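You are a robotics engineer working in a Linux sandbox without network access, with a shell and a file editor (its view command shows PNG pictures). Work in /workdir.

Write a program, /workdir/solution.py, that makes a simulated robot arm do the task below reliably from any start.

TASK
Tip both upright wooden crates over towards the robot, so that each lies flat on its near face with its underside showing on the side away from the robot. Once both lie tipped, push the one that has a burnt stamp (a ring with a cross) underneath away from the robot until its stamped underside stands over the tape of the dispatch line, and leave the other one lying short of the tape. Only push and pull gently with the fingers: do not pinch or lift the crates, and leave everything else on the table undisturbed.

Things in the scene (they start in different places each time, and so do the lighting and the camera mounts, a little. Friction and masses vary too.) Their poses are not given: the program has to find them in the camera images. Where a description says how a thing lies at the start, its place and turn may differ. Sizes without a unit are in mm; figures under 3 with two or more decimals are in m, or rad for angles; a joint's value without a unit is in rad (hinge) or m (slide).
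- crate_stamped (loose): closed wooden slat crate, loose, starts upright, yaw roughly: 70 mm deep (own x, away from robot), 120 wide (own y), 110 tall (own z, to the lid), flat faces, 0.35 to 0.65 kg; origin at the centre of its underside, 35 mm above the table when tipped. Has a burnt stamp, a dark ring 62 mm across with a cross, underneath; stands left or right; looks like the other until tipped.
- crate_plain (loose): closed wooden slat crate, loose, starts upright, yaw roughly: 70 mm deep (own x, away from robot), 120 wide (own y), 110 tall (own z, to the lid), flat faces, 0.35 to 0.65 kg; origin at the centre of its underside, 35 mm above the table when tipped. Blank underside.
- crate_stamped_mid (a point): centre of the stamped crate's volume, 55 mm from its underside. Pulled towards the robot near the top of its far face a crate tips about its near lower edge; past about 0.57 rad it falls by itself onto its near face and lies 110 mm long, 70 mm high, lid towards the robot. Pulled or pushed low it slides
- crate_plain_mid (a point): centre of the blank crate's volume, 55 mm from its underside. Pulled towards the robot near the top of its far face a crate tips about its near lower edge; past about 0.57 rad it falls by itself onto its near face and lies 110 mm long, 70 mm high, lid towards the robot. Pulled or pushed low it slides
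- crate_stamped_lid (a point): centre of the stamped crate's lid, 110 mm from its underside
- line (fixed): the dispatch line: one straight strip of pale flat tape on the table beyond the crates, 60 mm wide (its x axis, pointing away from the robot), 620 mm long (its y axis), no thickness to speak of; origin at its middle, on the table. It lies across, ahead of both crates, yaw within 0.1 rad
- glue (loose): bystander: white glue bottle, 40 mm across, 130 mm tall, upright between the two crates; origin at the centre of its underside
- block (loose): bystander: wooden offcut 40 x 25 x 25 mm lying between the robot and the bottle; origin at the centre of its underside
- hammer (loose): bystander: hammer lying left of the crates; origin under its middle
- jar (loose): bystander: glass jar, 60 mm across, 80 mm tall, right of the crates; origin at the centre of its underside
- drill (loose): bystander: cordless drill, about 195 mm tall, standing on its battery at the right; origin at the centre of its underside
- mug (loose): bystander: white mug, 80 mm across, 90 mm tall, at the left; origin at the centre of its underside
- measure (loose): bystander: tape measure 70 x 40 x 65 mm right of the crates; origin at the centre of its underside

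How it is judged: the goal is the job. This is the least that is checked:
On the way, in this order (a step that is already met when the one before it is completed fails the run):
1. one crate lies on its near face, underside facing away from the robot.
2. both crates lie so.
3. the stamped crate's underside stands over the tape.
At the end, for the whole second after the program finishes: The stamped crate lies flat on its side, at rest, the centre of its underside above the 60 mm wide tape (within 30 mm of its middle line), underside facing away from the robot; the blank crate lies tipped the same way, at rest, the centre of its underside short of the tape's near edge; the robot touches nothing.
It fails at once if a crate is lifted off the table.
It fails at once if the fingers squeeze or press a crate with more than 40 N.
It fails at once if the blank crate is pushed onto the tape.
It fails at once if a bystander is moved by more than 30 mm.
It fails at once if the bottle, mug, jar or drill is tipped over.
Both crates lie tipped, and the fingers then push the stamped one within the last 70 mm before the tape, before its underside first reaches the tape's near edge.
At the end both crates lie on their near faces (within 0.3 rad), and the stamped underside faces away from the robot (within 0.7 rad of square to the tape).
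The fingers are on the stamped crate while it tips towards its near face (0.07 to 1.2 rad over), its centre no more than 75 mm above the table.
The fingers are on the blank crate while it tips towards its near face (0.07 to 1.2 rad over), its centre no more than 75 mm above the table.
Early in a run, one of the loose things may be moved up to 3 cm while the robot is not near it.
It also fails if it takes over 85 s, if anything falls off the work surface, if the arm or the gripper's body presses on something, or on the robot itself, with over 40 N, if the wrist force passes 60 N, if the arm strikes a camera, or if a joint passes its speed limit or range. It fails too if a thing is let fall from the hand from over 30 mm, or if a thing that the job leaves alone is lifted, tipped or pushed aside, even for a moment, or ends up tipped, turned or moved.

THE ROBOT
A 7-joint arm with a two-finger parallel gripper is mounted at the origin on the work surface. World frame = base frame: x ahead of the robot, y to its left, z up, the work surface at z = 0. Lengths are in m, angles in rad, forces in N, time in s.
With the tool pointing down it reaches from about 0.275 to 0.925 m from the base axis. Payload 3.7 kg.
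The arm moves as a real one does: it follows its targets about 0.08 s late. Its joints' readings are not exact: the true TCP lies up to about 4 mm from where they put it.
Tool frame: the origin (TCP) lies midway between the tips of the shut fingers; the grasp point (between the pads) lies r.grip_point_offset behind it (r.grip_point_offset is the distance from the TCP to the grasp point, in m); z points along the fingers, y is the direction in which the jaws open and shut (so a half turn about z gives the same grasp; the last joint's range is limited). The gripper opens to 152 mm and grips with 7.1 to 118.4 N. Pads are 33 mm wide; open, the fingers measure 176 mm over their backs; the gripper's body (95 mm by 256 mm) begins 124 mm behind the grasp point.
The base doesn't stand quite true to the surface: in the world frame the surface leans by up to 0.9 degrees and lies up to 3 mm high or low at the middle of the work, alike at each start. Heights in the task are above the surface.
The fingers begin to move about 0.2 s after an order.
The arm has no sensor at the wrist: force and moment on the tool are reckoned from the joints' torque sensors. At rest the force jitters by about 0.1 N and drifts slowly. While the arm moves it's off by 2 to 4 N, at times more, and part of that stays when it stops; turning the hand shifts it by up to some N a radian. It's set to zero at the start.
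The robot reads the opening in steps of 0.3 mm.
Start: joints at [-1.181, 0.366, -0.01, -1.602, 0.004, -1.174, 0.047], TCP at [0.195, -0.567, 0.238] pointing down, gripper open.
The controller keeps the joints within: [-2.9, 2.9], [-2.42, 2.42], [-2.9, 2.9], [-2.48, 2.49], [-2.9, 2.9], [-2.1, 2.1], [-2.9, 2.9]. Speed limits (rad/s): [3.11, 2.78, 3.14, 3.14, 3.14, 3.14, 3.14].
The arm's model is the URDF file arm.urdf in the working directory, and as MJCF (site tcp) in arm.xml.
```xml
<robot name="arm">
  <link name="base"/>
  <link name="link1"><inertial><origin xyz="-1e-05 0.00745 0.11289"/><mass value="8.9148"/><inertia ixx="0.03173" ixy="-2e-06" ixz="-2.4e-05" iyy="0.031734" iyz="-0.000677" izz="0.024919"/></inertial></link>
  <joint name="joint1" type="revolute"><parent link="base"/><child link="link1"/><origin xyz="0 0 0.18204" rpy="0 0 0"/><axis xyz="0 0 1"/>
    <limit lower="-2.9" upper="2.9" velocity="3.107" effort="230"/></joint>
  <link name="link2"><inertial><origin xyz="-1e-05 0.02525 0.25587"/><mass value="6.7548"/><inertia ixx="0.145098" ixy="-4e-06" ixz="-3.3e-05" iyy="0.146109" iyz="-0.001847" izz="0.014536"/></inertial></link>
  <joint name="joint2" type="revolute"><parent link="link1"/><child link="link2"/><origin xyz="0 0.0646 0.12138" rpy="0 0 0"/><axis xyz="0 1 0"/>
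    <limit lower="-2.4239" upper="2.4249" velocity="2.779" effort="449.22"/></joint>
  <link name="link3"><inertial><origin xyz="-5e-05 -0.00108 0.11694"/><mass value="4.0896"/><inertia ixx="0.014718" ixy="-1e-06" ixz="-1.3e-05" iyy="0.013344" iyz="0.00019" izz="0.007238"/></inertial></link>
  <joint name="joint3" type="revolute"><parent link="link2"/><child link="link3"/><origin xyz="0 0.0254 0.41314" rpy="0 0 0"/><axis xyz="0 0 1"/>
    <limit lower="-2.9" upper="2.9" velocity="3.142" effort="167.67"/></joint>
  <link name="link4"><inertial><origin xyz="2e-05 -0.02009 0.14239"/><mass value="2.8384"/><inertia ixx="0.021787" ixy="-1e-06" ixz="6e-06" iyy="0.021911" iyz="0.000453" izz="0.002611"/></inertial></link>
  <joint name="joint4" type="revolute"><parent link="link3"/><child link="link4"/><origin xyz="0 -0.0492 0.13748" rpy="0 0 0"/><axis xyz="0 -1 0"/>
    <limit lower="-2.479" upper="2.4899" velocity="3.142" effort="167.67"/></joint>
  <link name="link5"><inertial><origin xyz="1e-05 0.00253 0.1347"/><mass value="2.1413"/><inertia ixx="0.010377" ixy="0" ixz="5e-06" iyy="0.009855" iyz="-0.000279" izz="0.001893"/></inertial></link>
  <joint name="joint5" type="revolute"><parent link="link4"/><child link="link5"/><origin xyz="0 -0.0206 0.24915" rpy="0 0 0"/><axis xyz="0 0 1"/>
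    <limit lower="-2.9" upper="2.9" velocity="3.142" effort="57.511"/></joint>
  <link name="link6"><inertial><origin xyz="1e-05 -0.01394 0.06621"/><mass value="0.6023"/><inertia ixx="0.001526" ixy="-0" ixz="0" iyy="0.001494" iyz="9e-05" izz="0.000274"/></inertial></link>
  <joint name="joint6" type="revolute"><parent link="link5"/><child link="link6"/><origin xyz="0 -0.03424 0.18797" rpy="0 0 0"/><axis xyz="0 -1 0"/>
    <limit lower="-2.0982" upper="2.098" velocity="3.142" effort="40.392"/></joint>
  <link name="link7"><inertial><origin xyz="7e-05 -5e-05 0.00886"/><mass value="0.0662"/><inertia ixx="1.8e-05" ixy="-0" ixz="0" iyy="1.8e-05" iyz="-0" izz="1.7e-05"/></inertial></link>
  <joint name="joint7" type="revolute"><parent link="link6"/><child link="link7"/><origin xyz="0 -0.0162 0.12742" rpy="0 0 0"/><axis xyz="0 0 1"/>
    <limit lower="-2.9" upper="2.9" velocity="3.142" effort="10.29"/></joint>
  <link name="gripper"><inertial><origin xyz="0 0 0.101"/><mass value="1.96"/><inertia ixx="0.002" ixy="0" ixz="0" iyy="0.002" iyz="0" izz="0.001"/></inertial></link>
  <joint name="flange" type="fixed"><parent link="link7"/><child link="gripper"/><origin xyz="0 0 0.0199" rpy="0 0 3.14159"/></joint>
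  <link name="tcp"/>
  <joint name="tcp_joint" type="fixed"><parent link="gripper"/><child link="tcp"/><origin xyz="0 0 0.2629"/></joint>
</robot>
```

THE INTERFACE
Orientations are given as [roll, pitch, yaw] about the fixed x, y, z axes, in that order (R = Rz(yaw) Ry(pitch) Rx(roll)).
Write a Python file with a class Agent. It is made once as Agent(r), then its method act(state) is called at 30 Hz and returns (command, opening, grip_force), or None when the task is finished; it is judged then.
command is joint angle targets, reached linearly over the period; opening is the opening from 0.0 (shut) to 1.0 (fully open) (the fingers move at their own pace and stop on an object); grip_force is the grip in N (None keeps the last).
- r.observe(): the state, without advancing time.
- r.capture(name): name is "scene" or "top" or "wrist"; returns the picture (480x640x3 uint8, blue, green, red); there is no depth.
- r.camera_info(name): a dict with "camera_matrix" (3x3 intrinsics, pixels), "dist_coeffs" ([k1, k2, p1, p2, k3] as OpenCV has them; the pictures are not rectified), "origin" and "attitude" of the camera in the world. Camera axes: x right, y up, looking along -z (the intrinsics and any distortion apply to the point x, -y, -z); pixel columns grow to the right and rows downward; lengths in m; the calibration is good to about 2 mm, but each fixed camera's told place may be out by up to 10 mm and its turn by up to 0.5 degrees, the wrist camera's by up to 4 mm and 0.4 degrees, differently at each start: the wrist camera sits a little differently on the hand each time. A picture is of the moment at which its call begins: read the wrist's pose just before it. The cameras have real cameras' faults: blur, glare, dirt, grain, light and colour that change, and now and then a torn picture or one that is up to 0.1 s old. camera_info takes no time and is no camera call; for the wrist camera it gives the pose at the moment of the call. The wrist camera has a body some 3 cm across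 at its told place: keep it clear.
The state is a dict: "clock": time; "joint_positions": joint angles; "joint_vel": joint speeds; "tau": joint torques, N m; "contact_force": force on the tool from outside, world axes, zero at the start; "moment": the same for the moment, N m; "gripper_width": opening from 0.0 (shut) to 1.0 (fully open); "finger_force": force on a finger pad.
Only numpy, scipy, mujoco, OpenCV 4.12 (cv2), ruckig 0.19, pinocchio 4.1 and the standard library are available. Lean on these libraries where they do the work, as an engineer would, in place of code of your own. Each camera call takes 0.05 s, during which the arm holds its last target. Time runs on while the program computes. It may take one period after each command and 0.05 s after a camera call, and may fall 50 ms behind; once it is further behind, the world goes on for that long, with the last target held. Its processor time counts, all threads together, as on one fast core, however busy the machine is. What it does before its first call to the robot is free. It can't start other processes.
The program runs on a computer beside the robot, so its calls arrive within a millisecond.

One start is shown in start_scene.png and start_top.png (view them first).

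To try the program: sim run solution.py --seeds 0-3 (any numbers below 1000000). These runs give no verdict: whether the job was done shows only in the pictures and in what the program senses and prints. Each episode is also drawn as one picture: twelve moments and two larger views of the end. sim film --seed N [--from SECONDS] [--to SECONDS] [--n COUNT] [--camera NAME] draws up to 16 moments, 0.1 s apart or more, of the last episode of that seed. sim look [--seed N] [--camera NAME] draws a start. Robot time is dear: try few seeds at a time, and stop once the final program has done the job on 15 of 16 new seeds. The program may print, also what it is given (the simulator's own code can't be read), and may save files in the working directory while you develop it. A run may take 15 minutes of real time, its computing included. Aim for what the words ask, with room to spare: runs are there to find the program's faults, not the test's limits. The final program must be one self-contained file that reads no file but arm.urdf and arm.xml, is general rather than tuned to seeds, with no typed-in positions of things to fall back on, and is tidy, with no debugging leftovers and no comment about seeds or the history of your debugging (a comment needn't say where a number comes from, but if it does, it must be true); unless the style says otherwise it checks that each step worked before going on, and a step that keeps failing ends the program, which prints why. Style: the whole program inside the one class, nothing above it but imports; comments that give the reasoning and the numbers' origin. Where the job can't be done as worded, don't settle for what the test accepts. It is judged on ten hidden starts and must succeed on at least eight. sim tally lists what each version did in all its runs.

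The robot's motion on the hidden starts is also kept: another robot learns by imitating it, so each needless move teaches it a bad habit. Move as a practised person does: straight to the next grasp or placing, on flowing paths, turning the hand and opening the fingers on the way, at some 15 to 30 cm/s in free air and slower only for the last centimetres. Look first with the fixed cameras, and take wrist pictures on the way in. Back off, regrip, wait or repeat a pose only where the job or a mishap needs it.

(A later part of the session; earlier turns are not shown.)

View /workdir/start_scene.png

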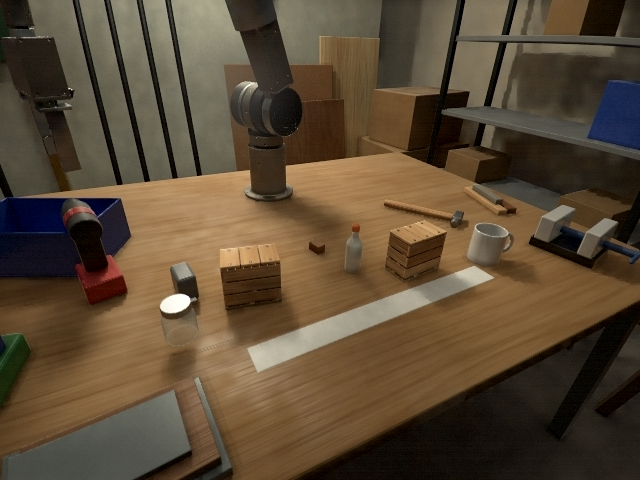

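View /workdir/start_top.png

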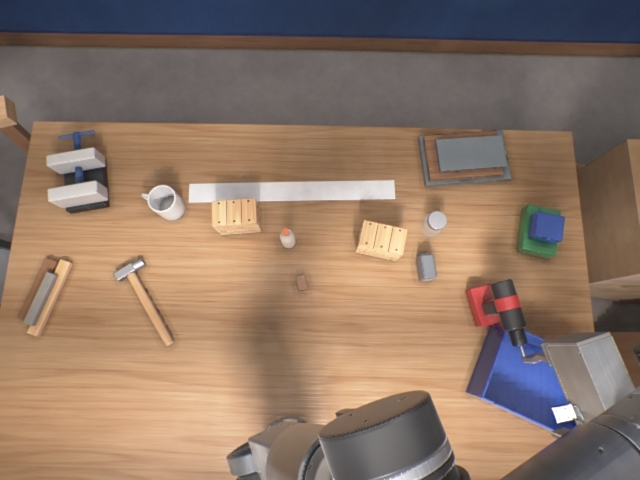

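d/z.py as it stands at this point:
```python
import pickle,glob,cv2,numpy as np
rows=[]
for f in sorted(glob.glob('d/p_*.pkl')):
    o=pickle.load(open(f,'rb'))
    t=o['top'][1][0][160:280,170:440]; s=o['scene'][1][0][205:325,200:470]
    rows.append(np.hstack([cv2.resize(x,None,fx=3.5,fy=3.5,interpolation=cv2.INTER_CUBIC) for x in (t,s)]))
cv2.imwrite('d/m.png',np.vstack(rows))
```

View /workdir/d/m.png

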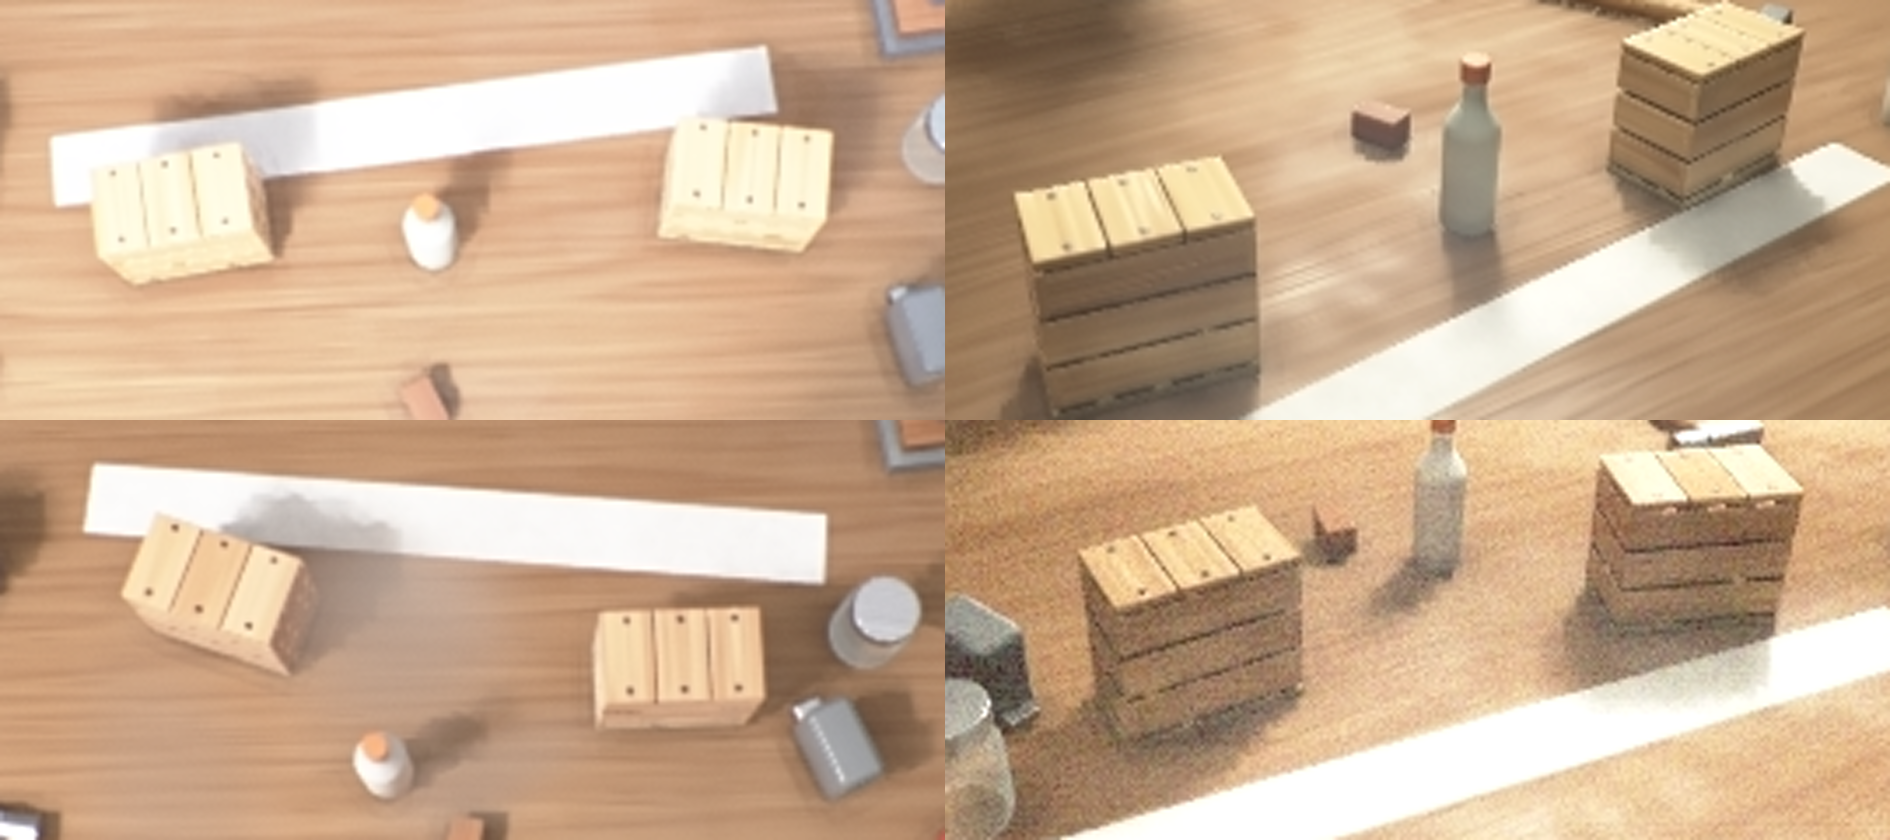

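```bash
cd /workdir; cat > d/u.py <<'E'
import pickle,glob,cv2,numpy as np
from scipy.spatial.transform import Rotation as Ro
def proj(ci,P):
    R=Ro.from_euler('xyz',ci['attitude']).as_matrix()*[1,-1,-1]
    c=(P-ci['origin'])@R
    x,y=c[...,0]/c[...,2],c[...,1]/c[...,2]
    k1,k2,p1,p2,k3=ci['dist_coeffs'];r=x*x+y*y;f=1+r*(k1+r*(k2+r*k3))
    K=ci['camera_matrix']
    return np.stack([K[0,0]*(x*f+2*p1*x*y+p2*(r+2*x*x))+K[0,2],K[1,1]*(y*f+p1*(r+2*y*y)+2*p2*x*y)+K[1,2]],-1).astype('f4')
def rect(ci,im,z,x0=.8,x1=.35,y0=.45,y1=-.55,s=.001):
    X,Y=np.meshgrid(np.arange(x0,x1,-s),np.arange(y0,y1,-s),indexing='ij')
    return cv2.remap(im,proj(ci,np.stack([X,Y,X*0+z],-1)),None,cv2.INTER_CUBIC)
E
cat > d/z.py <<'E'
from u import *
rows=[]
for f in sorted(glob.glob('d/p_*.pkl')):
    o=pickle.load(open(f,'rb'))
    rows.append(np.hstack([rect(o[n][0],np.mean(o[n][1],0).astype('u1'),.11) for n in ('top','scene')]))
cv2.imwrite('d/m.png',np.vstack(rows))
import mujoco
m=mujoco.MjModel.from_xml_path('arm.xml');d=mujoco.MjData(m);d.qpos[:]=o['st']['joint_positions'];mujoco.mj_kinematics(m,d)
R=d.site_xmat[0].reshape(3,3);print(d.site_xpos,R, R.T@(o['wrist'][0]['origin']-d.site_xpos[0]), R.T@Ro.from_euler('xyz',o['wrist'][0]['attitude']).as_matrix())
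o=pickle.load(open(sorted(glob.glob('d/p_*.pkl'))[0],'rb'))
cv2.imwrite('d/m2.png',np.hstack([cv2.resize(o['scene'][1][0][:240,:160],None,fx=3,fy=3),cv2.resize(o['wrist'][1][0],None,fx=1.5,fy=1.5)]))
E
python3 d/z.py
```

View /workdir/d/m.png

View /workdir/d/m2.png

```text
[[ 0.19535625 -0.56677552  0.23776067]] [[ 3.25824806e-01 -9.45430059e-01 -4.46410288e-04]
 [-9.45428946e-01 -3.25825108e-01  1.45159923e-03]
 [-1.51783722e-03 -5.09178287e-05 -9.99998847e-01]] [ 0.06641137  0.00224978 -0.24268501] [[ 7.59783420e-04  9.82480820e-01  1.86362175e-01]
 [ 9.99999398e-01 -5.98901279e-04 -9.19574705e-04]
 [-7.91851966e-04  1.86362762e-01 -9.82480684e-01]]
```

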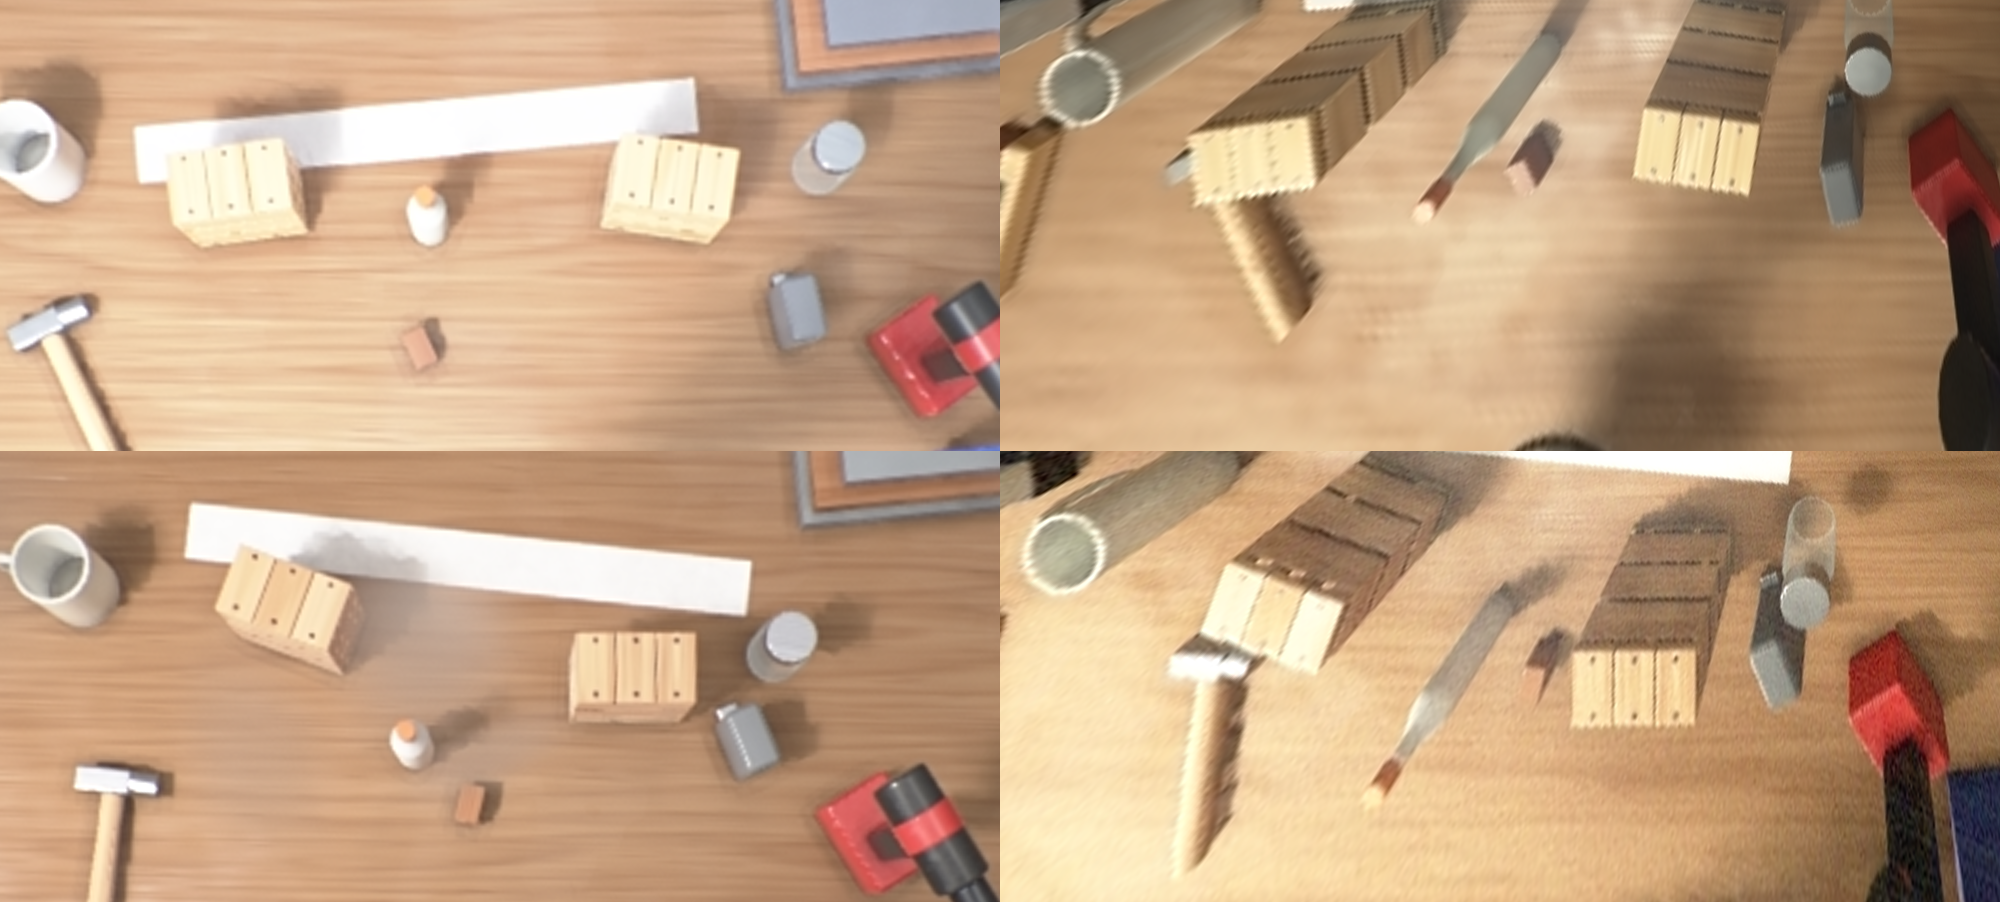

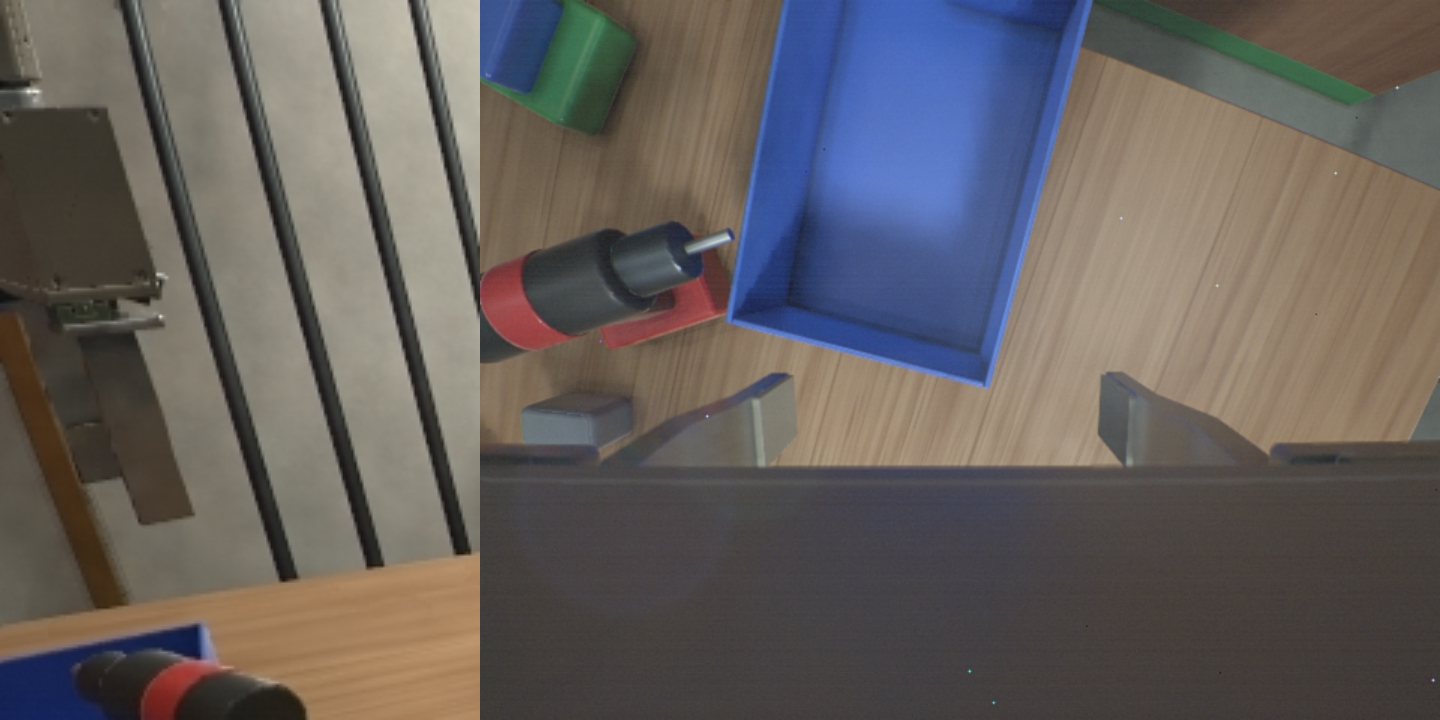

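```bash
cd /workdir; cat > explore.py <<'E'
import pickle,time,cv2,numpy as np,mujoco
from collections import deque
from scipy.spatial.transform import Rotation as Ro
exec(open('/workdir/d/u.py').read())
class Agent:
    def __init__(s,r):
        s.r=r; s.m=mujoco.MjModel.from_xml_path('arm.xml'); s.d=mujoco.MjData(s.m); s.log=[]; s.tr=[]
        s.st=r.observe(); s.q=s.st['joint_positions'].copy(); p,R=s.fk(s.q)
        s.c=np.r_[p,np.arctan2(R[1,0],R[0,0])]; s.h=deque([s.c]*11,11); s.w=np.hanning(13)[1:-1]; s.w/=s.w.sum()
        s.g=s.run()
    def cap(s,n,tag):
        ci=s.r.camera_info(n); st=s.r.observe(); im=s.r.capture(n); s.log.append((n,tag,ci,st,im)); return ci,im
    def fk(s,q):
        s.d.qpos[:]=q; mujoco.mj_kinematics(s.m,s.d); mujoco.mj_comPos(s.m,s.d); return s.d.site_xpos[0].copy(),s.d.site_xmat[0].reshape(3,3).copy()
    def tick(s):
        s.h.append(s.c.copy()); t=s.w@np.array(s.h); Rt=Ro.from_euler('xyz',[np.pi,0,t[3]]).as_matrix(); J=np.zeros((6,7))
        for i in range(3):
            p,R=s.fk(s.q); mujoco.mj_jacSite(s.m,s.d,J[:3],J[3:],0); J[:,2]=0
            s.q=s.q+J.T@np.linalg.solve(J@J.T+1e-5*np.eye(6),np.r_[t[:3]-p,Ro.from_matrix(Rt@R.T).as_rotvec()])
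        s.tr.append((s.st,t)); return s.q.copy(),.4,20
    def go(s,pts,v,every=0):
        P=np.vstack([s.c,pts]); L=np.r_[0,np.cumsum(np.linalg.norm(np.diff(P[:,:3],axis=0),axis=1))]
        for k,l in enumerate(np.linspace(0,L[-1],int(L[-1]/v*30)+2)[1:]):
            s.c=np.array([np.interp(l,L,P[:,i]) for i in range(4)])
            if every and k%every==0 and L[-1]-l<.3: s.cap('wrist','mv')
            yield s.tick()
    def wait(s,n):
        for i in range(n): yield s.tick()
    def run(s):
        ci,im=s.cap('top','start'); s.cap('scene','start')
        g=rect(ci,im,.11,s=.002).astype('f4').mean(2); b=cv2.morphologyEx(g,cv2.MORPH_BLACKHAT,np.ones((5,5))).clip(0,30)
        T=np.zeros((81,81),'f4')
        for v in(30,50):cv2.line(T,(v,23),(v,57),1)
        for v in(20,40,60):
            for u in(27,53):cv2.circle(T,(v,u),1,2,-1)
        T=cv2.GaussianBlur(T,(0,0),1); ys=np.arange(-.45,.46,.03)
        S=np.array([cv2.matchTemplate(b,cv2.warpAffine(T,cv2.getRotationMatrix2D((40,40),np.degrees(y),1),(81,81))[14:-14,6:-6],cv2.TM_CCOEFF_NORMED) for y in ys])
        cs=[]
        for i in range(2):
            k,u,v=np.unravel_index(S.argmax(),S.shape); cs.append((.8-.002*(u+26),.45-.002*(v+34),ys[k],S.max())); S[:,:,max(0,v-50):v+50]=0
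        cs.sort(key=lambda c:c[1]); print(cs)
        def at(c,u,z): return np.array([c[0]+u*np.cos(c[2]),c[1]+u*np.sin(c[2]),z,c[2]])
        for c,h in zip(cs,(.24,.19)):
            p=s.c.copy();p[2]=h
            yield from s.go([p,at(c,.075,h)],.22,3)
            yield from s.go([at(c,.075,.08)],.12)
            yield from s.go([at(c,-.035+.0165+.07*np.cos(t)-.092*np.sin(t),.07*np.sin(t)+.092*np.cos(t)) for t in np.linspace(0,.8,12)],.07)
            yield from s.wait(25)
            for n in('wrist','scene','top'): s.cap(n,'tipped')
        yield from s.go([at(c,-.19,.13)],.15,4)
        yield from s.wait(12)
        for n in('wrist','scene','top'): s.cap(n,'hover')
        yield from s.go([at(c,-.19,.035)],.1)
        yield from s.wait(12)
        for n in('wrist','scene','top'): s.cap(n,'low')
        pickle.dump((s.log,s.tr,cs),open('/workdir/d/e_%d.pkl'%(time.time()*1000),'wb'))
    def act(s,st):
        s.st=st; return next(s.g,None)
E
sim run explore.py --seeds 0; sim tally; ls d pics
```

```text
seed 0: ran (18.95 s, 0.12 s of it while the program computed)
  peaks (forces smoothed over 0.04 s; joint_speed as a share of its limit): {'wrist_N': 3.31, 'joint_speed': 0.16}
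  printed:
    [(np.float64(0.5840000000000001), np.float64(-0.186), np.float64(-4.440892098500626e-16), np.float32(0.71470976)), (np.float64(0.654), np.float64(0.16799999999999998), np.float64(-0.3600000000000001), np.float32(0.63512325))]
seed 0 drawn, picture: /workdir/pics/film_3_0.png
1 run
version 1, probe.py: 2 runs, on seeds 0-1; peak wrist force 0 N, highest fall 0 mm, largest shift of a thing to be left alone 0 mm
version 2, explore.py: 1 runs, on seeds 0; peak wrist force 3 N, highest fall 2 mm, largest shift of a thing to be left alone 0 mm
The program as it stands hasn't run.
d:
e_1799219913237.pkl
m.png
m2.png
p_1799219589147.pkl
p_1799219589623.pkl
u.py
z.py

pics:
film_3_0.png
look_1.png
look_2.png
look_3.png
look_4.png
look_5.png
look_6.png
look_7.png
look_8.png
look_9.png
```

View /workdir/pics/film_3_0.png

```bash
cd /workdir; cat > d/z.py <<'E'
from u import *
log,tr,cs=pickle.load(open(sorted(glob.glob('d/e_*.pkl'))[0],'rb'))
print([(i,l[0],l[1]) for i,l in enumerate(log)])
W=[l[4] for l in log if l[1]!='mv' and l[1]!='start']
cv2.imwrite('d/m.png',np.vstack([np.hstack(W[k:k+3]) for k in (0,3,6,9)]))
W=[l[4][:320] for l in log if l[1]=='mv'][::2][:15]
cv2.imwrite('d/m2.png',np.vstack([np.hstack(W[k:k+3]) for k in range(0,len(W)-2,3)]))
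E
python3 d/z.py
```

View /workdir/d/m.png

View /workdir/d/m2.png

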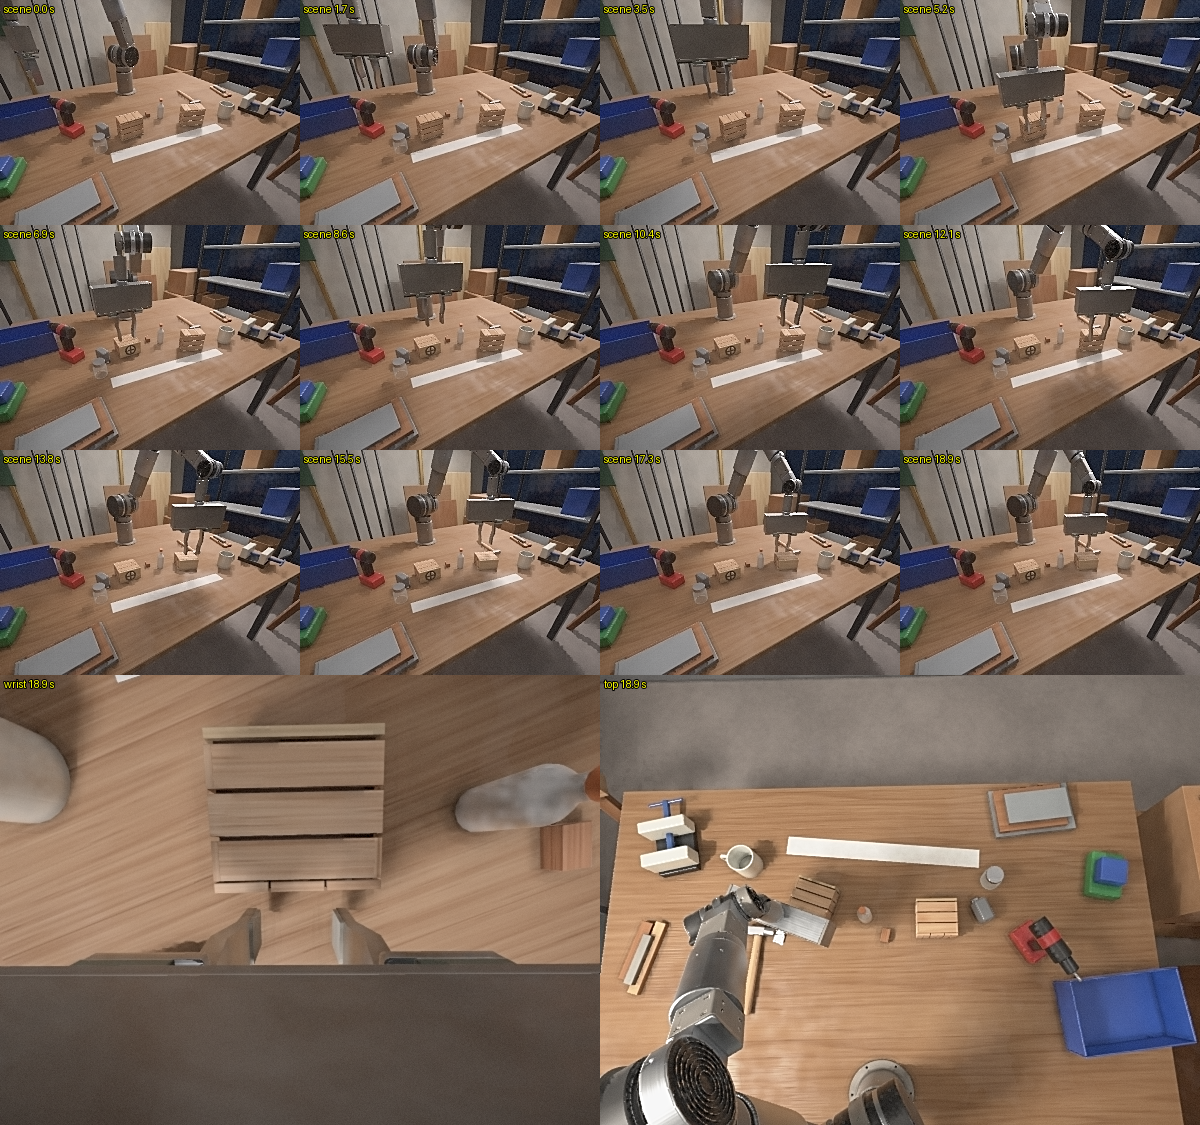

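```text
[(0, 'top', 'start'), (1, 'scene', 'start'), (2, 'wrist', 'mv'), (3, 'wrist', 'mv'), (4, 'wrist', 'mv'), (5, 'wrist', 'mv'), (6, 'wrist', 'mv'), (7, 'wrist', 'mv'), (8, 'wrist', 'mv'), (9, 'wrist', 'mv'), (10, 'wrist', 'mv'), (11, 'wrist', 'mv'), (12, 'wrist', 'mv'), (13, 'wrist', 'mv'), (14, 'wrist', 'mv'), (15, 'wrist', 'mv'), (16, 'wrist', 'tipped'), (17, 'scene', 'tipped'), (18, 'top', 'tipped'), (19, 'wrist', 'mv'), (20, 'wrist', 'mv'), (21, 'wrist', 'mv'), (22, 'wrist', 'mv'), (23, 'wrist', 'mv'), (24, 'wrist', 'mv'), (25, 'wrist', 'mv'), (26, 'wrist', 'mv'), (27, 'wrist', 'mv'), (28, 'wrist', 'mv'), (29, 'wrist', 'mv'), (30, 'wrist', 'mv'), (31, 'wrist', 'mv'), (32, 'wrist', 'mv'), (33, 'wrist', 'tipped'), (34, 'scene', 'tipped'), (35, 'top', 'tipped'), (36, 'wrist', 'mv'), (37, 'wrist', 'mv'), (38, 'wrist', 'mv'), (39, 'wrist', 'mv'), (40, 'wrist', 'mv'), (41, 'wrist', 'mv'), (42, 'wrist', 'mv'), (43, 'wrist', 'mv'), (44, 'wrist', 'hover'), (45, 'scene', 'hover'), (46, 'top', 'hover'), (47, 'wrist', 'low'), (48, 'scene', 'low'), (49, 'top', 'low')]
```

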